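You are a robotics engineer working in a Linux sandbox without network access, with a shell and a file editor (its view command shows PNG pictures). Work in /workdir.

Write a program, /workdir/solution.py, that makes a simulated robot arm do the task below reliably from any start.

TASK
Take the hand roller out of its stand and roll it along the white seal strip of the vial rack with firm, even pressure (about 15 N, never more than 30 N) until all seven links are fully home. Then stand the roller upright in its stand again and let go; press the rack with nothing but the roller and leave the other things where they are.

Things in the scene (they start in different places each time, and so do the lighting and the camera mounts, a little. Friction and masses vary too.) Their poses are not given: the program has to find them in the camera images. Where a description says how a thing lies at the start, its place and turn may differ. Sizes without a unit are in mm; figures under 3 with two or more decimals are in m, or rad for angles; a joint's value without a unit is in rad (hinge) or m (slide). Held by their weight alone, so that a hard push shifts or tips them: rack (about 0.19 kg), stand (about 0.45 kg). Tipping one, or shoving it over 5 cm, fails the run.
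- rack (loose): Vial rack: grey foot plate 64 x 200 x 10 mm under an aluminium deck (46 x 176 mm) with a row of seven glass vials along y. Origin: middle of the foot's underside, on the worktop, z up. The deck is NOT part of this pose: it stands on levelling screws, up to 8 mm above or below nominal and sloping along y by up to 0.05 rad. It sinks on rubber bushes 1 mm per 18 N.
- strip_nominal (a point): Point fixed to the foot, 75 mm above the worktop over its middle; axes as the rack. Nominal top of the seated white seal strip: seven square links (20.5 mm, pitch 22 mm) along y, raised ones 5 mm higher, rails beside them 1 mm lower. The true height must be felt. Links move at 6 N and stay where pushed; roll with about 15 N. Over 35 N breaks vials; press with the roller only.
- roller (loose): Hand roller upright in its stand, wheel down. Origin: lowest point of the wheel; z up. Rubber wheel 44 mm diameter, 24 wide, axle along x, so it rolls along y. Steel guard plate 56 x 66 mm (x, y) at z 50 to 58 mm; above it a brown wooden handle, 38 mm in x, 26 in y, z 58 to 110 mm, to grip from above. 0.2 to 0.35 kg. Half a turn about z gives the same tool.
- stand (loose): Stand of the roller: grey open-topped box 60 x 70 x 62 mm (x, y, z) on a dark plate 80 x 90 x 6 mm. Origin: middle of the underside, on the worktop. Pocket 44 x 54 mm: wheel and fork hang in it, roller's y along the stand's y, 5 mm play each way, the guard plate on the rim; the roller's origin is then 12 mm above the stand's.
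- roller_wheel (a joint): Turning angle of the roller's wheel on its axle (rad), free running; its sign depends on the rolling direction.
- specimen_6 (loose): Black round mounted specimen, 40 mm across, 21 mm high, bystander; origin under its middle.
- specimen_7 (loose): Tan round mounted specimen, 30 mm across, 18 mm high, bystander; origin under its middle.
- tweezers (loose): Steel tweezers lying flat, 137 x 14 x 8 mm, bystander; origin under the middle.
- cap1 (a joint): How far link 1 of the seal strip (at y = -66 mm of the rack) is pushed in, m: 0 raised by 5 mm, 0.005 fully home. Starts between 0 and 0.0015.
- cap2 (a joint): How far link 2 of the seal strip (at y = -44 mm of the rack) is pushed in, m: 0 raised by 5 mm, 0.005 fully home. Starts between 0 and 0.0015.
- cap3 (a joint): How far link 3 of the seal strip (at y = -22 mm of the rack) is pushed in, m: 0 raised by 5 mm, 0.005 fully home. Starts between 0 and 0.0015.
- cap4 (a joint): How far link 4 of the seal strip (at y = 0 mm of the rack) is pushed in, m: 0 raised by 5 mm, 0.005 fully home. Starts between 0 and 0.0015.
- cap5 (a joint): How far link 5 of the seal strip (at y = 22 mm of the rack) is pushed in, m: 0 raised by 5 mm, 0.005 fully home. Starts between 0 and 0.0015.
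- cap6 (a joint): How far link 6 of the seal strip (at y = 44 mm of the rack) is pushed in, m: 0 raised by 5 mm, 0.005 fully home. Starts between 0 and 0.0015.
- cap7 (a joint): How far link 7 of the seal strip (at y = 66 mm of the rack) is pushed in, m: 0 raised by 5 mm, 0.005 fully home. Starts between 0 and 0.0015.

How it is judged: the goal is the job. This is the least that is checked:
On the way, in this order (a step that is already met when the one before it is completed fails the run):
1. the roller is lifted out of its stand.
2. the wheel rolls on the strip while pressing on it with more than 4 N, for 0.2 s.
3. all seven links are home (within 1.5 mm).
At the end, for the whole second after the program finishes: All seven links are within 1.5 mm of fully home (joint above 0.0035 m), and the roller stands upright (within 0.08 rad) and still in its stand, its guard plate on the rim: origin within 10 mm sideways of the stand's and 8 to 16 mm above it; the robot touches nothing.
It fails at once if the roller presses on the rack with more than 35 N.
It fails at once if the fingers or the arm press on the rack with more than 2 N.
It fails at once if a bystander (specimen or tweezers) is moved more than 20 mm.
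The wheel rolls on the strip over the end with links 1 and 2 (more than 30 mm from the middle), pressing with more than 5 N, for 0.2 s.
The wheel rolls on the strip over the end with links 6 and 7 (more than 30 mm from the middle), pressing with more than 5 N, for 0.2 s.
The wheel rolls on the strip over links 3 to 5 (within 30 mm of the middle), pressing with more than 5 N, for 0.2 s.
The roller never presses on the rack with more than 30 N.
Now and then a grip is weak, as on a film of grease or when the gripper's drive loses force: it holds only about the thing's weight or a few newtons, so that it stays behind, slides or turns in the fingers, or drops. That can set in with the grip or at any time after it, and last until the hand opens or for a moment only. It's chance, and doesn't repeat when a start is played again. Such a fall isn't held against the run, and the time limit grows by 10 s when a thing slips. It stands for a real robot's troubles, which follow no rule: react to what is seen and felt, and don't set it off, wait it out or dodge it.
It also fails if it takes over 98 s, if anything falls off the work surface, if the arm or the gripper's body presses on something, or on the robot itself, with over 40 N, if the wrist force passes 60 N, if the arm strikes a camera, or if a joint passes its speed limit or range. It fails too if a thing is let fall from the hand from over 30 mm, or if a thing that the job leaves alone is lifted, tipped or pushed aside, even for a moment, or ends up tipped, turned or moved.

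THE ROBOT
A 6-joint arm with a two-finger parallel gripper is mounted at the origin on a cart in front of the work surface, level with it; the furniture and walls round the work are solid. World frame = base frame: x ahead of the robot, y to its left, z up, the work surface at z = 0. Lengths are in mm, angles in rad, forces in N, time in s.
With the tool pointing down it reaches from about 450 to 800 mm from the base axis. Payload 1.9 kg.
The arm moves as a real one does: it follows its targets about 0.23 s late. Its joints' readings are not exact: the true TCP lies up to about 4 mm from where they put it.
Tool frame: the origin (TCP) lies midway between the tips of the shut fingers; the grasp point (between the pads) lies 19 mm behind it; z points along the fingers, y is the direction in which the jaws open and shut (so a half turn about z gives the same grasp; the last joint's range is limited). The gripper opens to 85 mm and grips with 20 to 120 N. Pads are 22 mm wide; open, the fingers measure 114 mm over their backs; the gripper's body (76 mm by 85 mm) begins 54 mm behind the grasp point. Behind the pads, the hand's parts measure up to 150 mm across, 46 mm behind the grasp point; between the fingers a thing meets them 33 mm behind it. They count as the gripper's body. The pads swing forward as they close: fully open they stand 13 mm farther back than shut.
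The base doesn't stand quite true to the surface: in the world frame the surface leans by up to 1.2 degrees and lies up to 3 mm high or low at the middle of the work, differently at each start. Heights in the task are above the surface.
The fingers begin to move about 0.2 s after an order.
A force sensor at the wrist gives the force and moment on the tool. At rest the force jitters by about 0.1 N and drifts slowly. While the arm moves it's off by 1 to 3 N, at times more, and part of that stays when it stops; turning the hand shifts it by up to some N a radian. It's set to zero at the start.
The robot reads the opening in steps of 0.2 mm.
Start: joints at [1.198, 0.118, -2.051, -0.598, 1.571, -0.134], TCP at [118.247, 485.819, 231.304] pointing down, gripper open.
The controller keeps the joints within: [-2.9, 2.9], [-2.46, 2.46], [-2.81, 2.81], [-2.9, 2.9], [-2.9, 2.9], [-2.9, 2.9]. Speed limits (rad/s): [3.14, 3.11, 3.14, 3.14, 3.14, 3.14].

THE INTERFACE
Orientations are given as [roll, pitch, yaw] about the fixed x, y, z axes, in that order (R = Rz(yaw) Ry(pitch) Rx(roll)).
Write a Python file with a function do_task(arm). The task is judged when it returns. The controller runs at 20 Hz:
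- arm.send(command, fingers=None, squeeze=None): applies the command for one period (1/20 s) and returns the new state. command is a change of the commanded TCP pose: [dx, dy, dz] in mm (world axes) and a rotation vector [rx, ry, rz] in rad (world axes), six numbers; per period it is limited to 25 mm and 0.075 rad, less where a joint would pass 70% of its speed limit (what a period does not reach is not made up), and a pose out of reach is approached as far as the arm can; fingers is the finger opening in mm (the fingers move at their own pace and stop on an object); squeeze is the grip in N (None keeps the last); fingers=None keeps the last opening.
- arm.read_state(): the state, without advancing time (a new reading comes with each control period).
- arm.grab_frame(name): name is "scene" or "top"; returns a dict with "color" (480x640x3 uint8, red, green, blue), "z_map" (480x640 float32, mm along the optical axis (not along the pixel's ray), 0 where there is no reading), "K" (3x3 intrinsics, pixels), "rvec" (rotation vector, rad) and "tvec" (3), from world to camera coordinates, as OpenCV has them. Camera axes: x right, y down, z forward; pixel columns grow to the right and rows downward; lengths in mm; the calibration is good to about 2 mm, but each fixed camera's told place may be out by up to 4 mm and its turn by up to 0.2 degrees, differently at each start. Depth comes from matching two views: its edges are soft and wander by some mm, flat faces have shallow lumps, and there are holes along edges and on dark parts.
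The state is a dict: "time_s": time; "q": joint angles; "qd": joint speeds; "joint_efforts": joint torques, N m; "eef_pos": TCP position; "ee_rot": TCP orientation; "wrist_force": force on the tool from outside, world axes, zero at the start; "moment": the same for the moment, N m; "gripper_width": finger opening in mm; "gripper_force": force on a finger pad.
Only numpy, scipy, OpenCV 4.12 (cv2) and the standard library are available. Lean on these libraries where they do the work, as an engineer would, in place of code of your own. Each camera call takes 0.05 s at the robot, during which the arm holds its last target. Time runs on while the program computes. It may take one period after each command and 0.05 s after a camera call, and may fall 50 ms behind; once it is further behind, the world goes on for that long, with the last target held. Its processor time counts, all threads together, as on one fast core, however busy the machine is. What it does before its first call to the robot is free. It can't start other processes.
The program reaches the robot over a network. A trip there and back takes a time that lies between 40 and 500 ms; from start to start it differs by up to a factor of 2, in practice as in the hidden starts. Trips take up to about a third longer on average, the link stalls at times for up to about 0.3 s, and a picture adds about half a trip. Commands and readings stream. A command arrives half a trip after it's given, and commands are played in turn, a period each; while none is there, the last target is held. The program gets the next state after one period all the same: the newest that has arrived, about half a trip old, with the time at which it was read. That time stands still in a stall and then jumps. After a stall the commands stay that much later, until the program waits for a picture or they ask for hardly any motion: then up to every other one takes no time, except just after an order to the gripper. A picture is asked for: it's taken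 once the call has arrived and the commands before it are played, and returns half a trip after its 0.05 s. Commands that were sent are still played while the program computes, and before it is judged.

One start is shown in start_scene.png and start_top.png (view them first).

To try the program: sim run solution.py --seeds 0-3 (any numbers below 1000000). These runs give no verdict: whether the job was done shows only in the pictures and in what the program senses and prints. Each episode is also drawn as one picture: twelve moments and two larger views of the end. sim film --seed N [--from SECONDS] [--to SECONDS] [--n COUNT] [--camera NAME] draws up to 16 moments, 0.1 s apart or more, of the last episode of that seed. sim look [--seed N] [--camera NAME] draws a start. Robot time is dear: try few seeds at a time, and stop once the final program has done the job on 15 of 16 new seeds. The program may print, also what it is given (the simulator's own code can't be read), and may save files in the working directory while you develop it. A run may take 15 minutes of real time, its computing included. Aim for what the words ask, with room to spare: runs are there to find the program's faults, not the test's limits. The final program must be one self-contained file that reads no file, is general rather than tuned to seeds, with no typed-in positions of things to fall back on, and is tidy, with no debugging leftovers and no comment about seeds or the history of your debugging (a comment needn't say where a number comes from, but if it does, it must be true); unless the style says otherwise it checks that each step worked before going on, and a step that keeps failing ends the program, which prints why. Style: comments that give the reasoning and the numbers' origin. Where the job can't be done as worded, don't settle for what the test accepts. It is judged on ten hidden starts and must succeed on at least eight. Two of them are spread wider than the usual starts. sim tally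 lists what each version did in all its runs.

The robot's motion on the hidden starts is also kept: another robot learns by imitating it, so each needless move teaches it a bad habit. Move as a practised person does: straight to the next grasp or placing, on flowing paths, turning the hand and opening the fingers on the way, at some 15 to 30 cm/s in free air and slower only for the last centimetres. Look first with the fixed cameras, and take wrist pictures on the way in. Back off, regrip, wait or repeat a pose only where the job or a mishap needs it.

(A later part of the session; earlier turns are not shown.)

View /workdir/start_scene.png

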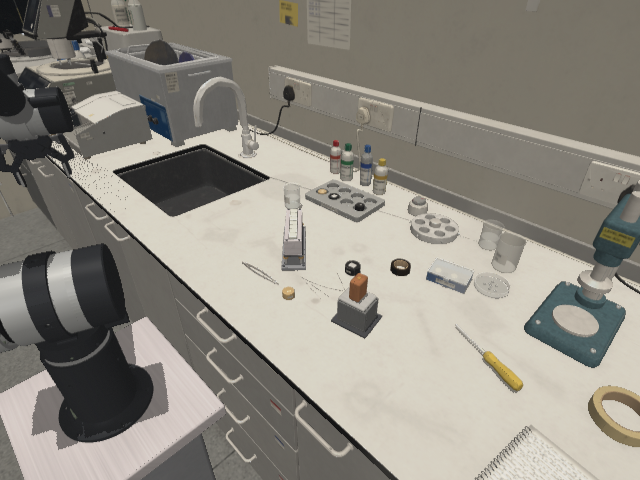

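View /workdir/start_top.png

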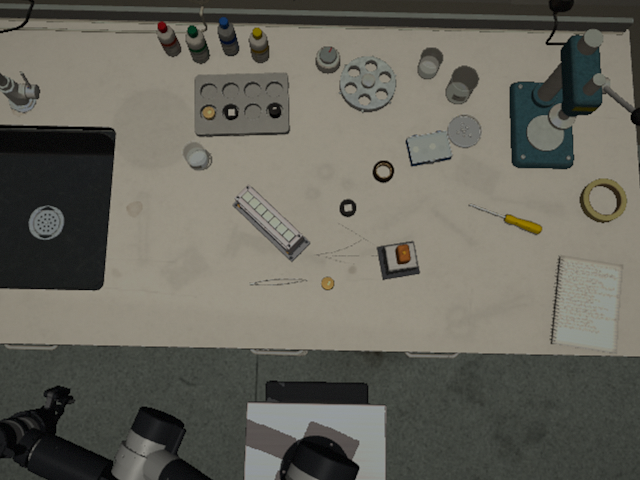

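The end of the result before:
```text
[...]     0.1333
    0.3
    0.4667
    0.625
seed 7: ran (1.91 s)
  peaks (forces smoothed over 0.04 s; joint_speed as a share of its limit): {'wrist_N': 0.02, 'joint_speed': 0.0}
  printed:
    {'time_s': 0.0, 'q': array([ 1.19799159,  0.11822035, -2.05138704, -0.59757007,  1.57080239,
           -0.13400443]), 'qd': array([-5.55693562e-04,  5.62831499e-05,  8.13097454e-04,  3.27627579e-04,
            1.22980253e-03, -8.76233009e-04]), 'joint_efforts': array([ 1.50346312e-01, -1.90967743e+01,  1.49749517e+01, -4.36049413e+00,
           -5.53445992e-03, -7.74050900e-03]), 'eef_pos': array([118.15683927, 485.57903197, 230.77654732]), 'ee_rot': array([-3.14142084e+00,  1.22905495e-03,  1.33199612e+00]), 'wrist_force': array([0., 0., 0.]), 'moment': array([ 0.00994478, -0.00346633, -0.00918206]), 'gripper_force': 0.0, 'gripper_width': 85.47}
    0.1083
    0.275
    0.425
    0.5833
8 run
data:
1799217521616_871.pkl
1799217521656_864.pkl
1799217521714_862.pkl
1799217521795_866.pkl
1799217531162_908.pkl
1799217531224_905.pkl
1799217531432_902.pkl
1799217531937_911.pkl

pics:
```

```bash
cd /workdir; cat > v.py <<'E'
import numpy as np,pickle,glob,cv2
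D=[pickle.load(open(f,'rb')) for f in sorted(glob.glob('data/*.pkl'))]
def cloud(f):
    z=f['z_map'];K=f['K'];v,u=np.mgrid[:480,:640]
    P=np.stack([(u-K[0,2])/K[0,0]*z,(v-K[1,2])/K[1,1]*z,z],-1)
    R=cv2.Rodrigues(np.array(f['rvec'],float))[0]
    return (P-np.ravel(f['tvec']))@R
if __name__=='__main__':
  for n in('top','scene'):
    f=D[0][n][0];R=cv2.Rodrigues(np.array(f['rvec'],float))[0];print(f['K'],-R.T@np.ravel(f['tvec']),R)
  cv2.imwrite('a.png',np.vstack([np.hstack([D[i*2+j]['top'][0]['color'][:360,:,::-1] for j in range(2)]) for i in range(4)]))
  rows=[]
  for n,sl in(('top',np.s_[150:330,200:460]),('scene',np.s_[180:360,200:460])):
    f=D[0][n][0];P=cloud(f)
    h=cv2.applyColorMap(np.clip((P[...,2]+10)*1.8,0,255).astype('u1'),cv2.COLORMAP_TURBO);h[f['z_map']==0]=0
    rows.append(cv2.resize(np.hstack([f['color'][sl][...,::-1],h[sl]]),None,fx=3,fy=3,interpolation=0))
  cv2.imwrite('b.png',np.vstack(rows))
E
python3 v.py
```

View /workdir/a.png

View /workdir/b.png

```text
[[650.29267286   0.         321.93797527]
 [  0.         650.29267286 238.92186539]
 [  0.           0.           1.        ]] [ 240.03691399   -8.16658891 1522.48304767] [[-0.01224868 -0.99986097 -0.0113144 ]
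 [-0.98219465  0.01415211 -0.18733228]
 [ 0.18746636  0.00881837 -0.98223144]]
[[403.89930221   0.         320.47931173]
 [  0.         403.89930221 242.69130383]
 [  0.           0.           1.        ]] [ -46.10974074 -575.63268814  655.86387126] [[ 0.73705378 -0.67506601  0.03221183]
 [-0.36957869 -0.44250292 -0.81706961]
 [ 0.56582976  0.59031944 -0.57563847]]
```

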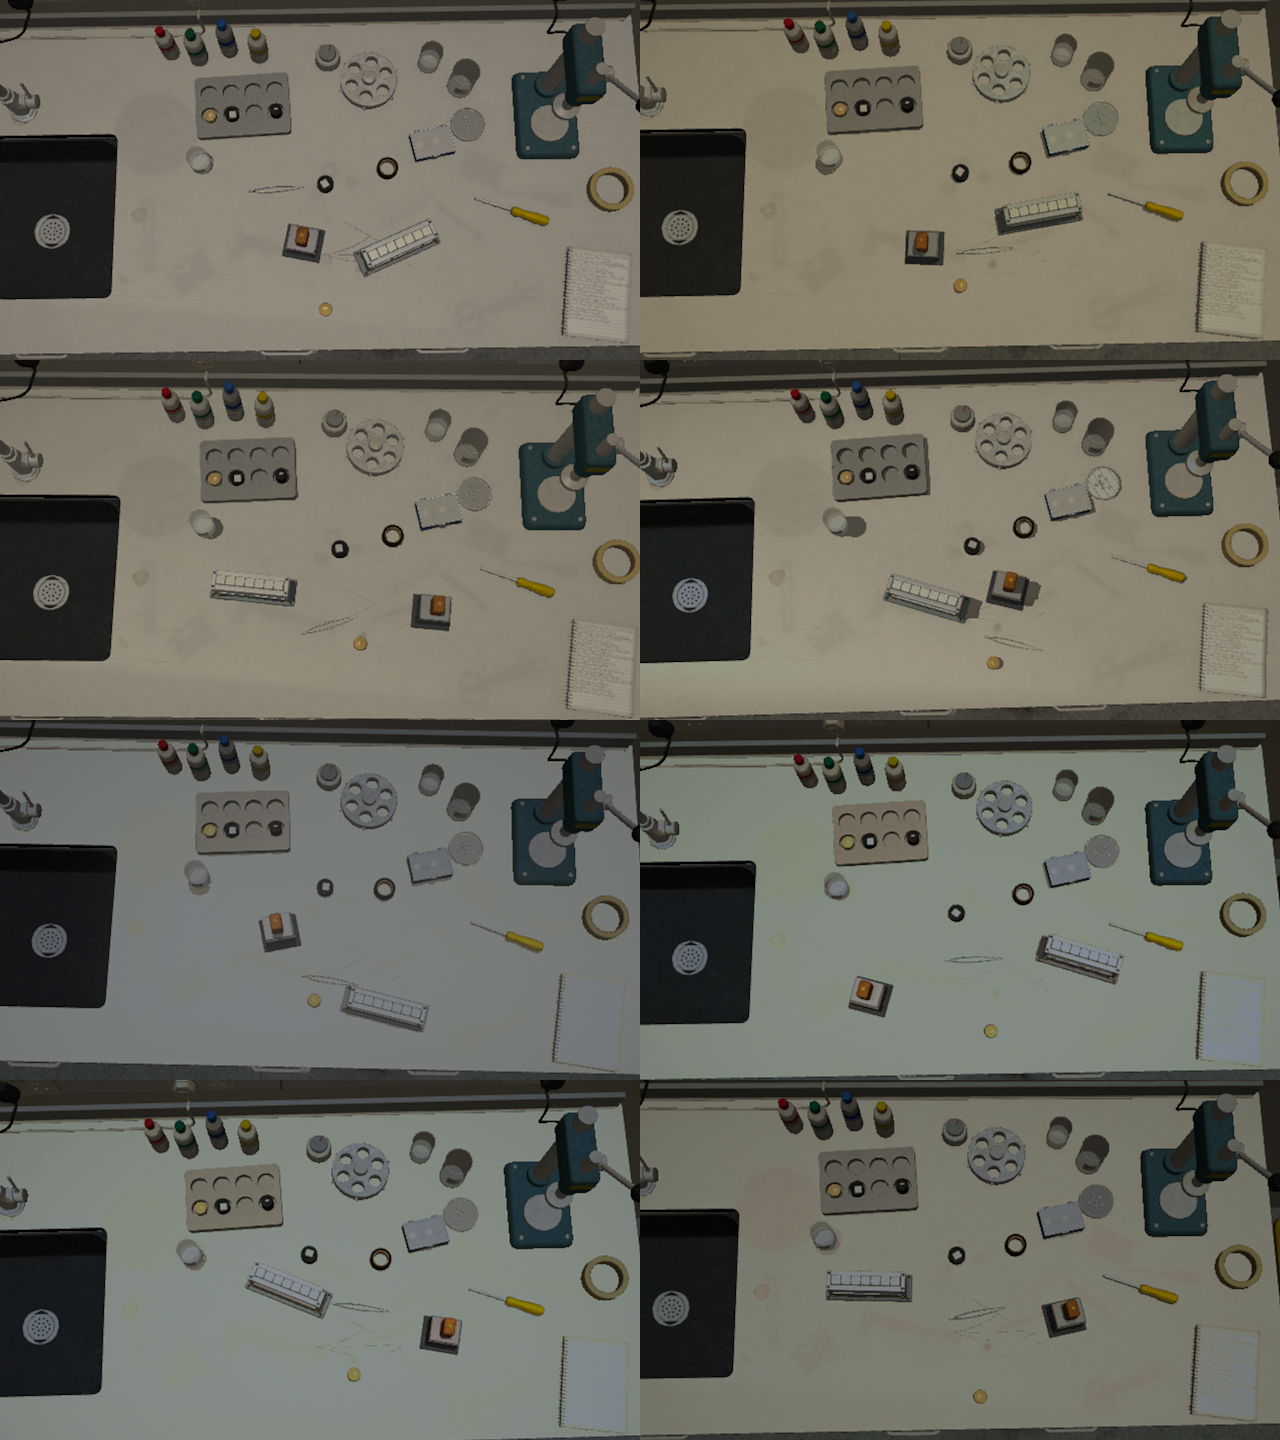

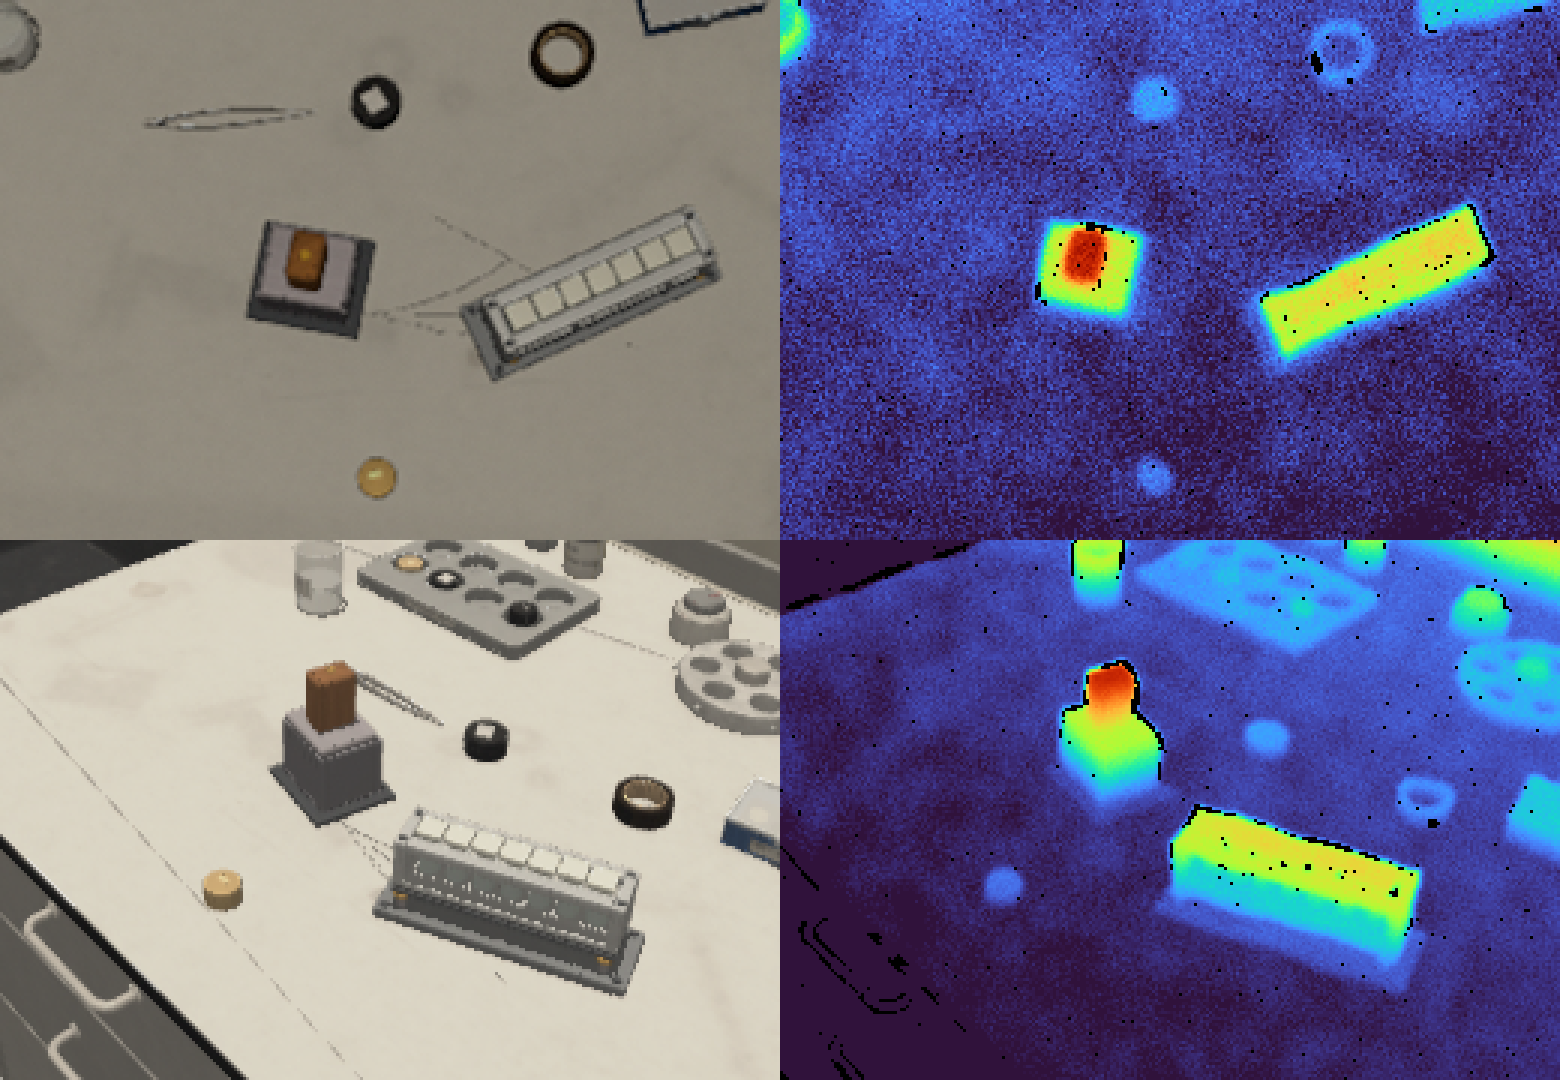

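```bash
cd /workdir; cat > p1.py <<'E'
from v import *
def plane(P,ok):
    m=ok&(P[...,0]>380)&(P[...,0]<850)&(abs(P[...,1])<400)&(abs(P[...,2])<25)
    Q=P[m][::3];A=np.c_[Q[:,:2]-[600,0],np.ones(len(Q))];k=np.ones(len(Q),bool)
    for t in(10,6,5,5):
        c=np.linalg.lstsq(A[k],Q[k,2],rcond=None)[0];k=abs(A@c-Q[:,2])<t
    return c,np.std((A@c-Q[:,2])[k])
tiles=[]
for d in D:
    row=[]
    for n in('top','scene'):
        f=d[n][0];P=cloud(f);ok=f['z_map']>0;c,s=plane(P,ok)
        print(n,c.round(4),s.round(2),'frame diff',np.std((f['z_map']-d[n][1]['z_map'])[ok&(d[n][1]['z_map']>0)&(abs(P[...,2])<8)]).round(2))
        h=P[...,2]-(P[...,0]-600)*c[0]-P[...,1]*c[1]-c[2]
        m=(ok&(h>50)&(h<140)&(P[...,0]>350)&(P[...,0]<850)&(abs(P[...,1])<420)).astype('u1')
        N,L,st,ce=cv2.connectedComponentsWithStats(m)
        for i in range(1,N):
            if st[i,4]<100:continue
            Q=P[L==i];r=cv2.minAreaRect(Q[:,:2].astype('f4'))
            print('   ',st[i,4],np.round(r[0]),np.round(r[1]),round(r[2]),np.percentile(h[L==i],[50,95]).round())
            if (max(r[1])>150 and max(r[1])<220) or (110<np.percentile(h[L==i],95)<128 and 60<max(r[1])<110 and st[i,4]>600):
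                u,v=ce[i];row.append(cv2.resize(cv2.getRectSubPix(f['color'],(100,100),(round(u)+.5,round(v)+.5))[...,::-1],None,fx=4,fy=4,interpolation=cv2.INTER_CUBIC))
    row=(row+[np.zeros((400,400,3),'u1')]*4)[:4];tiles.append(np.hstack(row))
cv2.imwrite('a.png',np.vstack(tiles[3:7]))
E
python3 p1.py
```

View /workdir/a.png

```text
top [ 0.0199  0.004  -1.6118] 2.58 frame diff 5.07
    1443 [ 508. -171.] [ 48. 178.] 24 [74. 83.]
    723 [523.  51.] [69. 62.] 77 [ 73. 124.]
scene [ 0.023   0.0034 -2.5762] 1.69 frame diff 3.41
    176 [727. 311.] [84. 49.] 50 [60. 67.]
    679 [531.  85.] [143.  66.] 73 [ 71. 119.]
    1393 [ 518. -157.] [ 75. 185.] 23 [74. 81.]
top [-1.6600e-02  1.4000e-03 -2.6474e+00] 2.58 frame diff 5.09
    1537 [ 577. -185.] [ 51. 182.] 9 [76. 85.]
    757 [500.  88.] [68. 64.] 89 [ 71. 121.]
scene [-1.5300e-02  1.5000e-03 -1.8045e+00] 1.68 frame diff 3.24
    192 [733. 314.] [87. 49.] 48 [60. 67.]
    699 [515.  99.] [130.  74.] 62 [ 71. 120.]
    1333 [ 591. -182.] [ 74. 189.] 10 [76. 83.]
top [-4.0000e-04  1.1300e-02  8.4425e+00] 2.57 frame diff 5.08
    1479 [576. 181.] [179.  51.] 84 [71. 79.]
    774 [ 519. -237.] [72. 60.] 88 [ 74. 124.]
scene [-2.3000e-03  1.4900e-02  6.5602e+00] 1.67 frame diff 2.63
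    184 [729. 307.] [86. 53.] 44 [61. 66.]
    699 [577. 183.] [193.  63.] 85 [72. 78.]
    1065 [ 542. -235.] [130.  84.] 7 [ 70. 120.]
top [0.0059 0.0149 4.0363] 2.56 frame diff 5.19
    756 [ 553. -106.] [71. 66.] 71 [ 74. 122.]
    1565 [538.  92.] [178.  53.] 71 [79. 88.]
scene [ 0.0054  0.0172 -1.2628] 1.72 frame diff 3.06
    175 [722. 308.] [70. 46.] 56 [62. 68.]
    847 [544. 105.] [217.  60.] 71 [80. 87.]
    820 [552. -98.] [86. 73.] 74 [ 71. 121.]
top [-1.2400e-02  1.9000e-03  2.7432e+00] 2.58 frame diff 5.18
    731 [590.  99.] [66. 69.] 14 [ 71. 121.]
    1563 [ 414. -156.] [178.  51.] 76 [71. 79.]
scene [-1.1800e-02  3.1000e-03  5.4807e+00] 1.68 frame diff 3.27
    184 [730. 310.] [84. 48.] 48 [60. 66.]
    638 [624. 114.] [137.  85.] 13 [ 70. 119.]
    1563 [ 420. -145.] [195.  57.] 77 [72. 78.]
top [ 0.0002  0.0158 -0.0902] 2.6 frame diff 5.31
    1540 [ 537. -280.] [179.  52.] 71 [77. 85.]
    706 [457. 219.] [73. 56.] 77 [ 72. 120.]
scene [4.000e-04 1.610e-02 5.519e-01] 1.71 frame diff 2.86
    155 [729. 309.] [85. 47.] 53 [58. 65.]
    619 [458. 222.] [87. 65.] 71 [ 71. 118.]
    1740 [ 551. -271.] [199.  66.] 71 [79. 86.]
top [-0.0108 -0.0045 -0.1899] 2.58 frame diff 5.07
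    1444 [629.  72.] [176.  49.] 65 [73. 81.]
    776 [ 509. -282.] [69. 61.] 81 [ 72. 123.]
scene [-0.0115 -0.0045  3.6164] 1.68 frame diff 3.47
    183 [725. 313.] [84. 52.] 42 [59. 65.]
    754 [641.  82.] [209.  59.] 66 [72. 78.]
    1128 [ 517. -276.] [87. 70.] 80 [ 70. 122.]
top [0.0132 0.0171 2.0376] 2.57 frame diff 5.09
    1559 [608. 198.] [182.  51.] 87 [74. 83.]
    779 [ 528. -257.] [62. 75.] 10 [ 72. 121.]
scene [0.0091 0.0175 1.5506] 1.7 frame diff 2.92
    176 [726. 308.] [84. 52.] 47 [60. 66.]
    683 [616. 211.] [214.  70.] 87 [73. 81.]
    1054 [ 548. -253.] [115.  75.] 11 [ 70. 122.]
```

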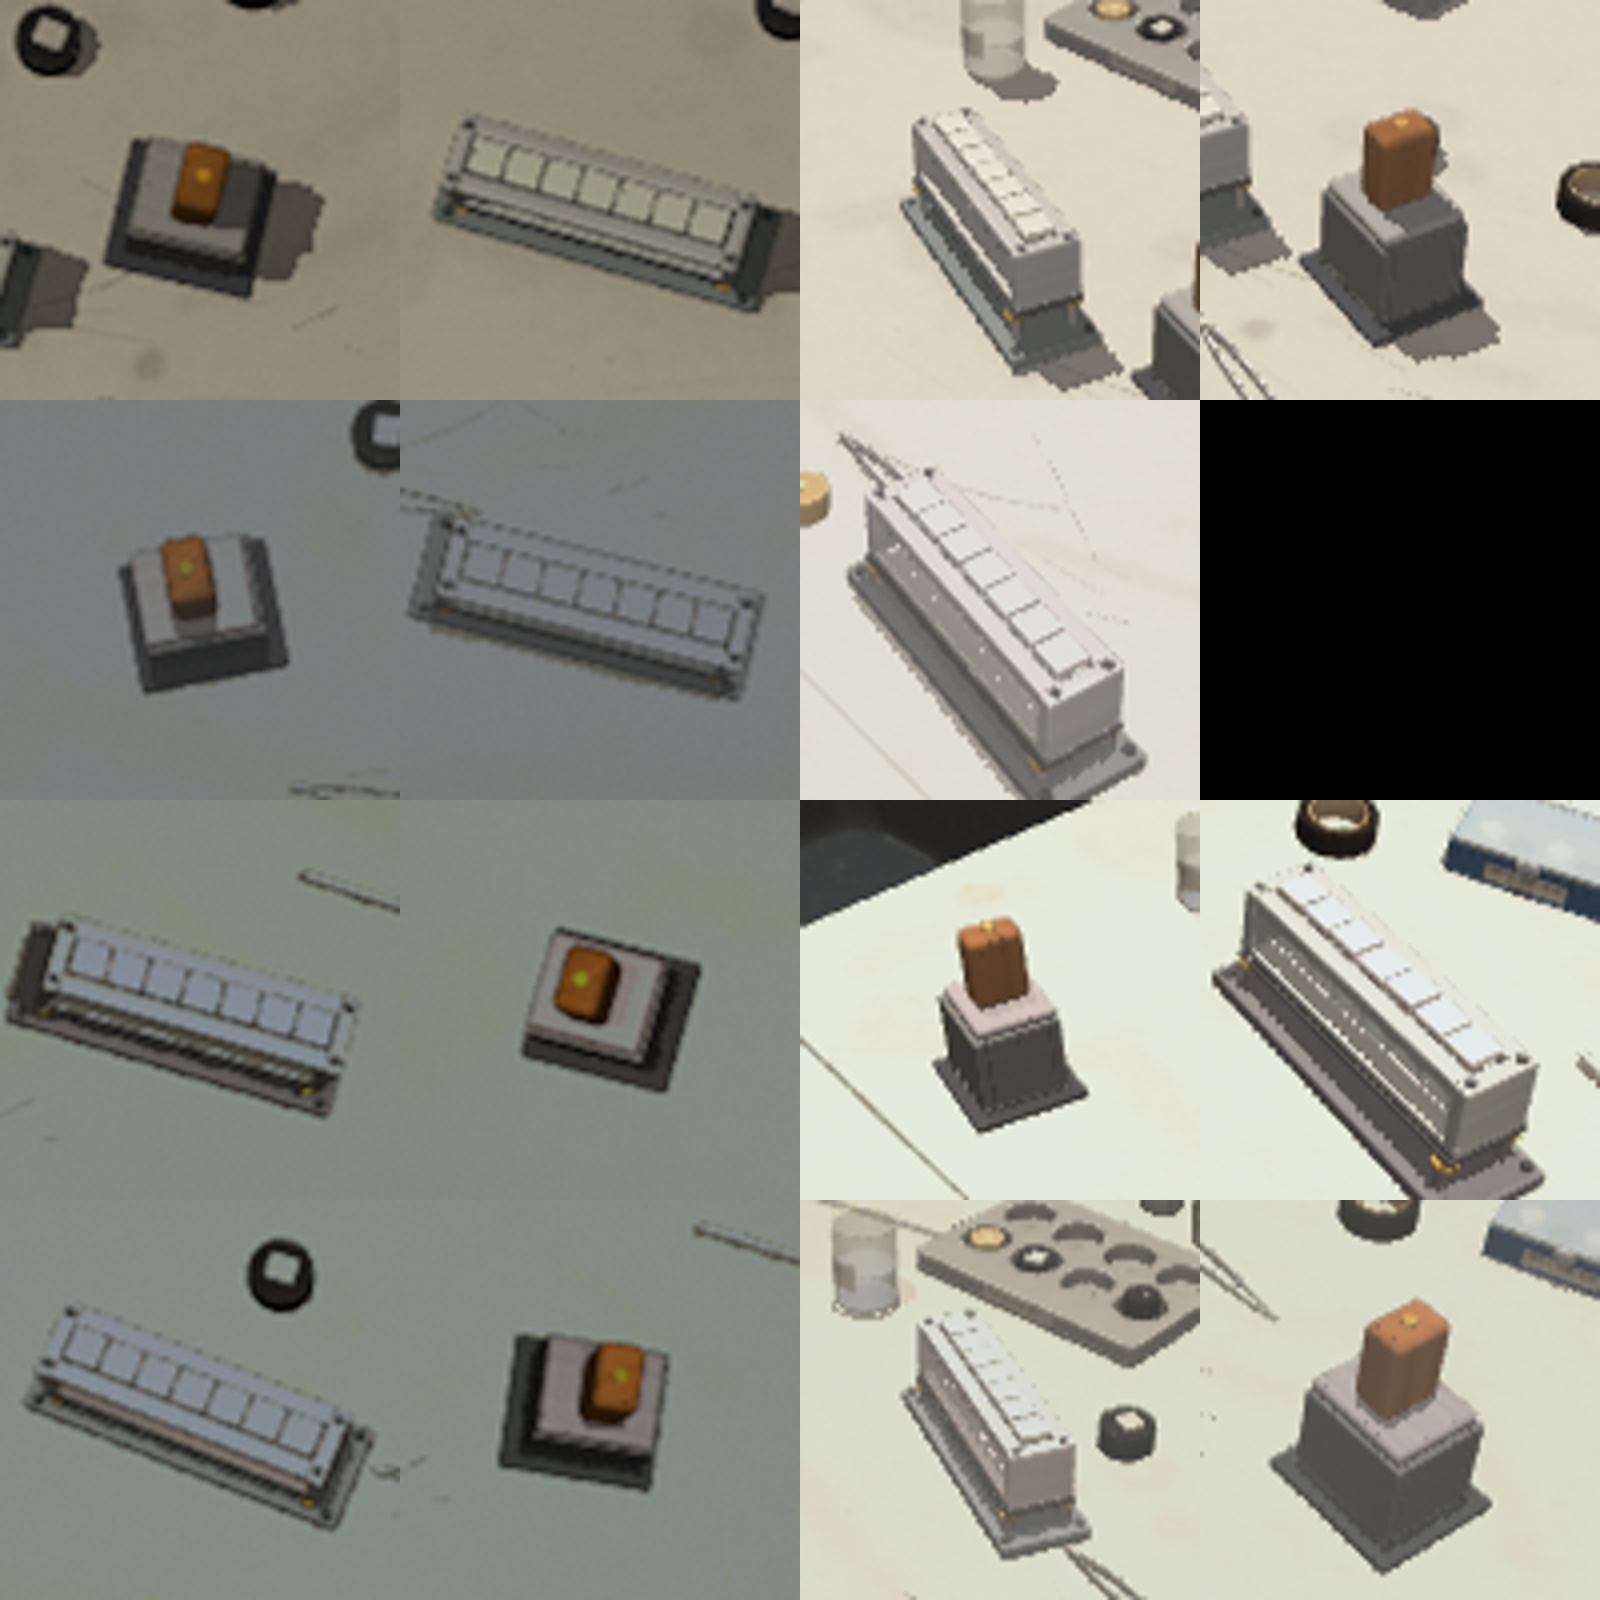

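```bash
cd /workdir; cat > vis.py <<'E'
import cv2
import numpy as np
from scipy.optimize import least_squares
from scipy.spatial.transform import Rotation

cv2.setNumThreads(1)

def rot_z(a):
    return Rotation.from_rotvec([0, 0, a]).as_matrix()

def box(sx, sy, z0, z1):
    return np.array([[-sx / 2, -sy / 2, z0], [sx / 2, sy / 2, z1]], np.float32)

STAND = [box(80, 90, 0, 6), box(60, 70, 6, 62)]
GUARD, HANDLE = box(56, 66, 50, 58), box(38, 26, 58, 110)
FOOT = [box(64, 200, 0, 10)]
DECK = [box(46, 176, -48, -1), box(20.5, 152.5, -1, 4.2)]

class Bench:
    def __init__(self, R, t):
        self.R, self.t = R, t

class View:
    def __init__(self, frame, level=None):
        self.color = frame["color"]
        self.depth = np.asarray(frame["z_map"], np.float32)
        self.valid = self.depth > 0
        self.K = K = np.asarray(frame["K"], float)
        R = cv2.Rodrigues(np.asarray(frame["rvec"], float))[0]
        eye = -R.T @ np.ravel(frame["tvec"])
        v, u = np.mgrid[:480, :640].astype(np.float32)
        rays = np.stack([(u - K[0, 2]) / K[0, 0], (v - K[1, 2]) / K[1, 1], np.ones_like(u)], -1).astype(np.float32)
        self.level = level or self.fit_level((rays[::3, ::3] * self.depth[::3, ::3, None]).reshape(-1, 3) @ R + eye)
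        tilt, origin = self.level
        self.R = R @ tilt
        self.eye = (eye - origin) @ tilt + MID
        self.rays = rays @ self.R.astype(np.float32)
        self.xyz = self.rays * self.depth[..., None] + self.eye.astype(np.float32)

    @staticmethod
    def fit_level(p):
        p = p[(p[:, 0] > 380) & (p[:, 0] < 800) & (abs(p[:, 1]) < 400) & (abs(p[:, 2]) < 25)]
        A = np.c_[p[:, :2] - MID[:2], np.ones(len(p))]
        keep = np.ones(len(p), bool)
        for tol in (10, 6, 5, 5):
            c = np.linalg.lstsq(A[keep], p[keep, 2], rcond=None)[0]
            keep = abs(A @ c - p[:, 2]) < tol
        return Rotation.from_rotvec([c[1], -c[0], 0]).as_matrix(), MID + [0, 0, c[2]]

    def project(self, p):
        c = (np.atleast_2d(p) - self.eye) @ self.R.T @ self.K.T
        return c[:, :2] / c[:, 2:]

    def window(self, parts, pad):
        pts = np.vstack([corners(b) @ R.T + t for R, t, boxes in parts for b in boxes])
        uv = self.project(pts)
        lo = np.maximum(uv.min(0) - pad, 0).astype(int); hi = np.minimum(uv.max(0) + pad + 1, [640, 480]).astype(int)
        return np.s_[lo[1]:hi[1], lo[0]:hi[0]]

    def render(self, parts, win):
        rays = self.rays[win]
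        shape = rays.shape[:2]
        rays = rays.reshape(-1, 3).T
        depth = np.float32(-self.eye[2]) / rays[2]
        for R, t, boxes in parts:
            inv = 1 / (R.T.astype(np.float32) @ rays + np.float32(1e-9))
            eye = ((self.eye - t) @ R).astype(np.float32)
            for lo, hi in boxes:
                a, b = (lo - eye)[:, None] * inv, (hi - eye)[:, None] * inv
                near, far = np.minimum(a, b).max(0), np.maximum(a, b).min(0)
                depth = np.where((near < far) & (near < depth), near, depth)
        return depth.reshape(shape)

    def fit(self, model, x0, steps, sigma=1.0, iters=8):
        x = np.array(x0, float); steps=np.array(steps,float)
        win = self.window(model(x), 6)
        seen, ok = self.depth[win], self.valid[win].astype(np.float32)
        def resid(x):
            d = cv2.GaussianBlur(self.render(model(x), win), (0, 0), sigma)
            return ((d - seen) * ok).ravel()
        for it in range(iters):
            r = resid(x)
            J = np.array([(resid(x + s) - resid(x - s)) / 2 for s in np.diag(steps)]).T
            w = 1 / (1 + (r / 12) ** 2)
            dx = -np.linalg.solve((J.T * w) @ J + 1e-3*np.eye(len(x)), (J.T * w) @ r)
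            x += dx * steps
            if abs(dx).max() < 0.1: break
        return x, np.mean(np.minimum(abs(resid(x)),20)), it

MID = np.array([550., 0, 0])
def corners(b):
    return np.array([[x, y, z] for x in b[:, 0] for y in b[:, 1] for z in b[:, 2]])

def rack_model(x):
    R = rot_z(x[2])
    return [(R, np.array([x[0], x[1], 0]), FOOT),
            (R @ Rotation.from_rotvec([x[4], 0, 0]).as_matrix(), np.array([x[0], x[1], x[3]]), DECK)]

def stand_model(x):
    R = rot_z(x[2])
    return [(R, np.array([x[0], x[1], 0]), STAND), (R, np.array([x[0], x[1], 12]), [GUARD,HANDLE])]

def brown(color):
    r, g, b = np.moveaxis(color.astype(np.float32), -1, 0)
    return (r > 1.3 * g) & (r > 1.7 * b) & (r > 25)

def blobs(view, mask, least):
    n, lab, st, _ = cv2.connectedComponentsWithStats(mask.astype(np.uint8))
    return [lab == i for i in range(1, n) if st[i, 4] >= least]

def coarse(top):
    x, y, z = np.moveaxis(top.xyz, -1, 0)
    area = top.valid & (x > 300) & (x < 850) & (abs(y) < 500)
    br = brown(top.color)
    racks=[];stands=[]
    for m in blobs(top, area & (z > 52) & (z < 140), 300):
        p = top.xyz[m]
        c, (a, b), ang = cv2.minAreaRect(p[:, :2])
        yaw = np.radians(ang) + (np.pi / 2 if a > b else 0)
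        if abs(max(a,b)-178)<20 and abs(min(a,b)-50)<14: racks.append([*c,(yaw+np.pi/2)%np.pi-np.pi/2,np.median(p[:,2]),0])
        h = m & br & (z > 105)
        if h.sum()>60:
            q=top.xyz[h][:,:2]; w,v=np.linalg.eigh(np.cov(q.T)); yaw=np.arctan2(v[1,1],v[0,1])
            stands.append([*q.mean(0),(yaw+np.pi/2)%np.pi-np.pi/2])
    return racks,stands
E
cat > p2.py <<'E'
from v import D
from vis import *
import time
np.set_printoptions(precision=3,suppress=True)
def overlay(V,parts,S=5):
    c=V.project(parts[0][1]+[0,0,50])[0].round().astype(int);o=c-[50,40]
    im=cv2.resize(V.color[o[1]:o[1]+80,o[0]:o[0]+100,::-1],None,fx=S,fy=S,interpolation=cv2.INTER_CUBIC)
    for R,t,bs in parts:
        for b in bs:
            uv=(V.project(corners(b)@R.T+t)[[1,3,7,5]]-o+.5)*S-.5
            cv2.polylines(im,[uv.round().astype('i4')],True,(0,0,255),1)
    return im
if __name__=='__main__':
  rows=[]
  for d in D:
   for k in (0,1):
    t0=time.process_time()
    T,S=View(d['top'][k]),View(d['scene'][k]);r,s=coarse(T);row=[];t1=time.process_time()
    if k==0:print(np.array(r),np.array(s))
    for V in(T,S):
        x,e,i=V.fit(rack_model,r[0],[1.5,1.5,.015,1,.01]);y,f,j=V.fit(stand_model,s[0],[1.5,1.5,.04]);print('   ',x,round(e,2),i,y,round(f,2),j)
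        row+=[overlay(V,rack_model(x),4),overlay(V,stand_model(y),4)]
    print('   t',t1-t0,time.process_time()-t1)
   rows.append(np.hstack(row))
  cv2.imwrite('a.png',np.vstack(rows[:5]))
E
OPENBLAS_NUM_THREADS=1 python3 p2.py
```

View /workdir/a.png

```text
Traceback (most recent call last):
  File "/workdir/p2.py", line 18, in <module>
    T,S=View(d['top'][k]),View(d['scene'][k]);r,s=coarse(T);row=[];t1=time.process_time()
                                                  ~~~~~~^^^
  File "/workdir/vis.py", line 118, in coarse
    c, (a, b), ang = cv2.minAreaRect(p[:, :2])
                     ~~~~~~~~~~~~~~~^^^^^^^^^^
cv2.error: OpenCV(4.12.0) /io/opencv/modules/imgproc/src/convhull.cpp:143: error: (-215:Assertion failed) total >= 0 && (depth == CV_32F || depth == CV_32S) in function 'convexHull'
```

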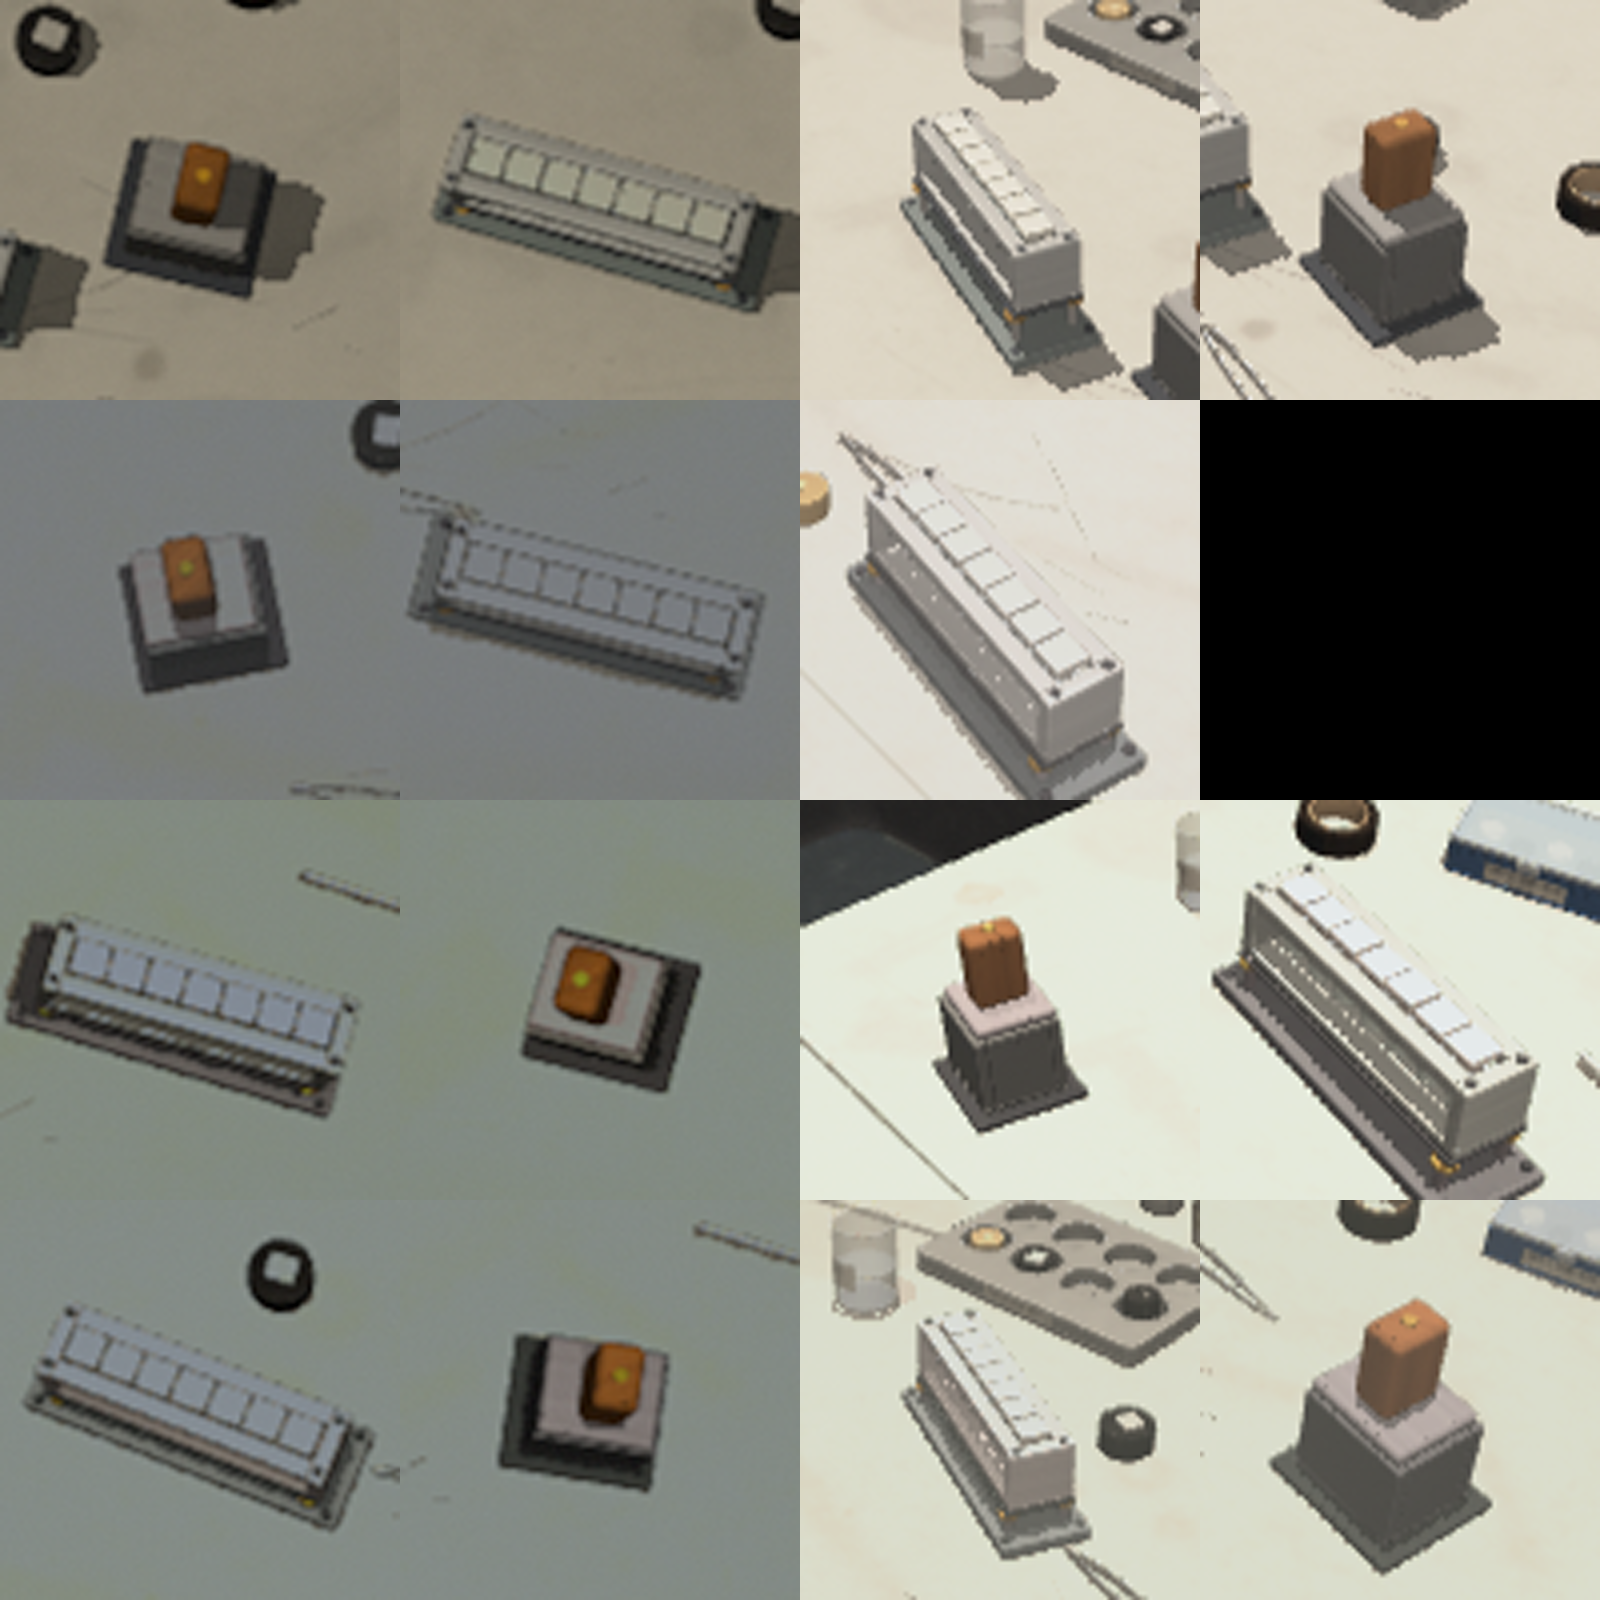

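```bash
cd /workdir; sed -i 's/cv2.minAreaRect(p\[:, :2\])/cv2.minAreaRect(np.ascontiguousarray(p[:, :2], np.float32))/' vis.py; OPENBLAS_NUM_THREADS=1 python3 p2.py
```

View /workdir/a.png

```text
[[ 509.463 -170.974    0.412   74.337    0.   ]] [[520.454  50.166  -0.191]]
    [ 508.729 -169.534    0.409   72.648   -0.02 ] 3.54 7 [523.267  50.512  -0.191] 3.75 4
    [ 511.186 -164.782    0.41    74.273    0.002] 3.84 4 [521.93   55.115  -0.21 ] 3.61 7
   t 0.026483701000000026 0.03814524400000002
    [ 508.728 -168.977    0.405   72.829   -0.015] 3.62 4 [521.658  50.655  -0.213] 3.99 3
    [ 511.214 -165.443    0.417   73.684   -0.012] 3.92 6 [522.593  54.344  -0.248] 3.8 4
   t 0.023286116999999995 0.032040837000000044
[[ 575.872 -185.13     0.156   76.515    0.   ]] [[495.477  88.413   0.005]]
    [ 574.469 -184.225    0.153   74.802    0.03 ] 4.1 7 [498.378  88.055  -0.108] 3.76 7
    [ 580.797 -188.779    0.169   75.325    0.001] 4.0 7 [502.527  81.376  -0.102] 3.25 7
   t 0.020332463999999995 0.04271626900000003
    [ 575.438 -185.3      0.15    75.35     0.048] 4.2 7 [498.797  87.718  -0.074] 4.2 6
    [ 580.183 -190.058    0.175   76.631    0.028] 3.92 7 [501.715  81.15   -0.131] 3.56 7
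   t 0.01633616900000001 0.042402819000000036
[[576.079 181.225  -0.097  70.959   0.   ]] [[ 518.673 -234.726   -0.075]]
    [574.754 180.74   -0.08   68.635  -0.014] 3.87 7 [ 519.446 -236.673   -0.054] 4.21 4
    [570.72  179.113  -0.092  71.619  -0.023] 4.8 6 [ 513.632 -240.426   -0.067] 2.93 6
   t 0.01566438800000003 0.03392133899999994
    [574.562 181.334  -0.091  69.061  -0.031] 3.93 5 [ 519.534 -237.189   -0.114] 3.93 6
    [570.918 179.452  -0.086  70.714  -0.018] 4.95 5 [ 513.297 -240.475   -0.062] 2.94 7
   t 0.015177887999999973 0.03399242899999999
[[538.451  92.358  -0.336  79.202   0.   ]] [[ 549.378 -103.141   -0.319]]
    [536.442  90.731  -0.325  78.945   0.008] 3.63 7 [ 551.737 -103.542   -0.293] 4.15 4
    [532.315  93.643  -0.324  79.98    0.01 ] 3.82 6 [ 546.375 -101.437   -0.276] 2.69 7
   t 0.016342979000000035 0.03714914299999994
    [536.725  90.556  -0.315  78.991  -0.009] 3.81 7 [ 551.553 -105.147   -0.239] 4.2 3
    [532.201  93.967  -0.311  79.688   0.009] 3.88 7 [ 545.86  -101.366   -0.267] 2.64 7
   t 0.01654766899999993 0.036847542000000066
[[ 413.576 -155.648   -0.24    71.005    0.   ]] [[587.975  98.466   0.165]]
    [ 413.074 -154.71    -0.238   70.646    0.007] 3.96 6 [589.563  98.986   0.203] 4.01 5
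    [ 413.492 -151.688   -0.237   71.188    0.016] 2.82 5 [588.969 100.421   0.18 ] 4.04 3
   t 0.015190637000000007 0.03402635899999995
    [ 414.123 -154.212   -0.222   69.955    0.002] 3.69 7 [590.077  99.153   0.236] 3.76 3
    [ 413.261 -151.836   -0.241   70.27     0.006] 2.73 5 [588.98  100.325   0.186] 4.0 3
   t 0.015122598000000043 0.035180129999999976
[[ 537.443 -278.718   -0.331   76.762    0.   ]] [[455.662 220.389  -0.273]]
    [ 536.123 -276.633   -0.332   75.959   -0.025] 4.03 7 [456.761 220.203  -0.257] 4.58 4
    [ 540.126 -277.204   -0.317   78.377   -0.017] 3.72 7 [456.242 219.718  -0.256] 2.98 3
   t 0.01779476999999996 0.0431253800000001
    [ 536.487 -276.14    -0.327   76.261   -0.041] 3.88 7 [456.666 219.844  -0.208] 4.49 7
    [ 541.101 -275.898   -0.324   77.305   -0.036] 3.81 7 [456.135 218.926  -0.235] 3.11 4
   t 0.016462819000000017 0.044481031000000004
[[628.356  71.478  -0.438  72.964   0.   ]] [[ 508.495 -277.411   -0.173]]
    [627.505  71.886  -0.44   70.586  -0.007] 3.93 4 [ 509.904 -280.965   -0.207] 4.02 4
    [629.278  72.962  -0.408  72.253   0.009] 5.29 5 [ 512.726 -282.546   -0.19 ] 2.22 7
   t 0.01699370999999994 0.03281947800000007
    [627.667  71.899  -0.45   70.727  -0.002] 3.82 7 [ 509.398 -278.638   -0.211] 4.07 5
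    [628.653  72.868  -0.4    72.1     0.001] 5.46 7 [ 511.908 -282.149   -0.189] 2.62 7
   t 0.01678162900000002 0.04286704999999991
[[608.255 198.837  -0.044  74.328   0.   ]] [[ 526.766 -256.107    0.126]]
    [607.291 198.418  -0.055  72.516  -0.028] 4.39 7 [ 528.375 -256.745    0.172] 3.96 3
    [606.174 198.097  -0.039  74.363   0.024] 5.94 6 [ 524.285 -257.943    0.221] 2.62 4
   t 0.019461472000000146 0.031804616999999924
    [607.923 198.815  -0.029  73.655   0.013] 4.34 6 [ 527.13  -257.213    0.187] 4.16 5
    [605.451 197.211  -0.03   73.111   0.03 ] 5.75 4 [ 524.06  -257.906    0.204] 2.66 5
   t 0.015560417999999965 0.03065298499999991
```

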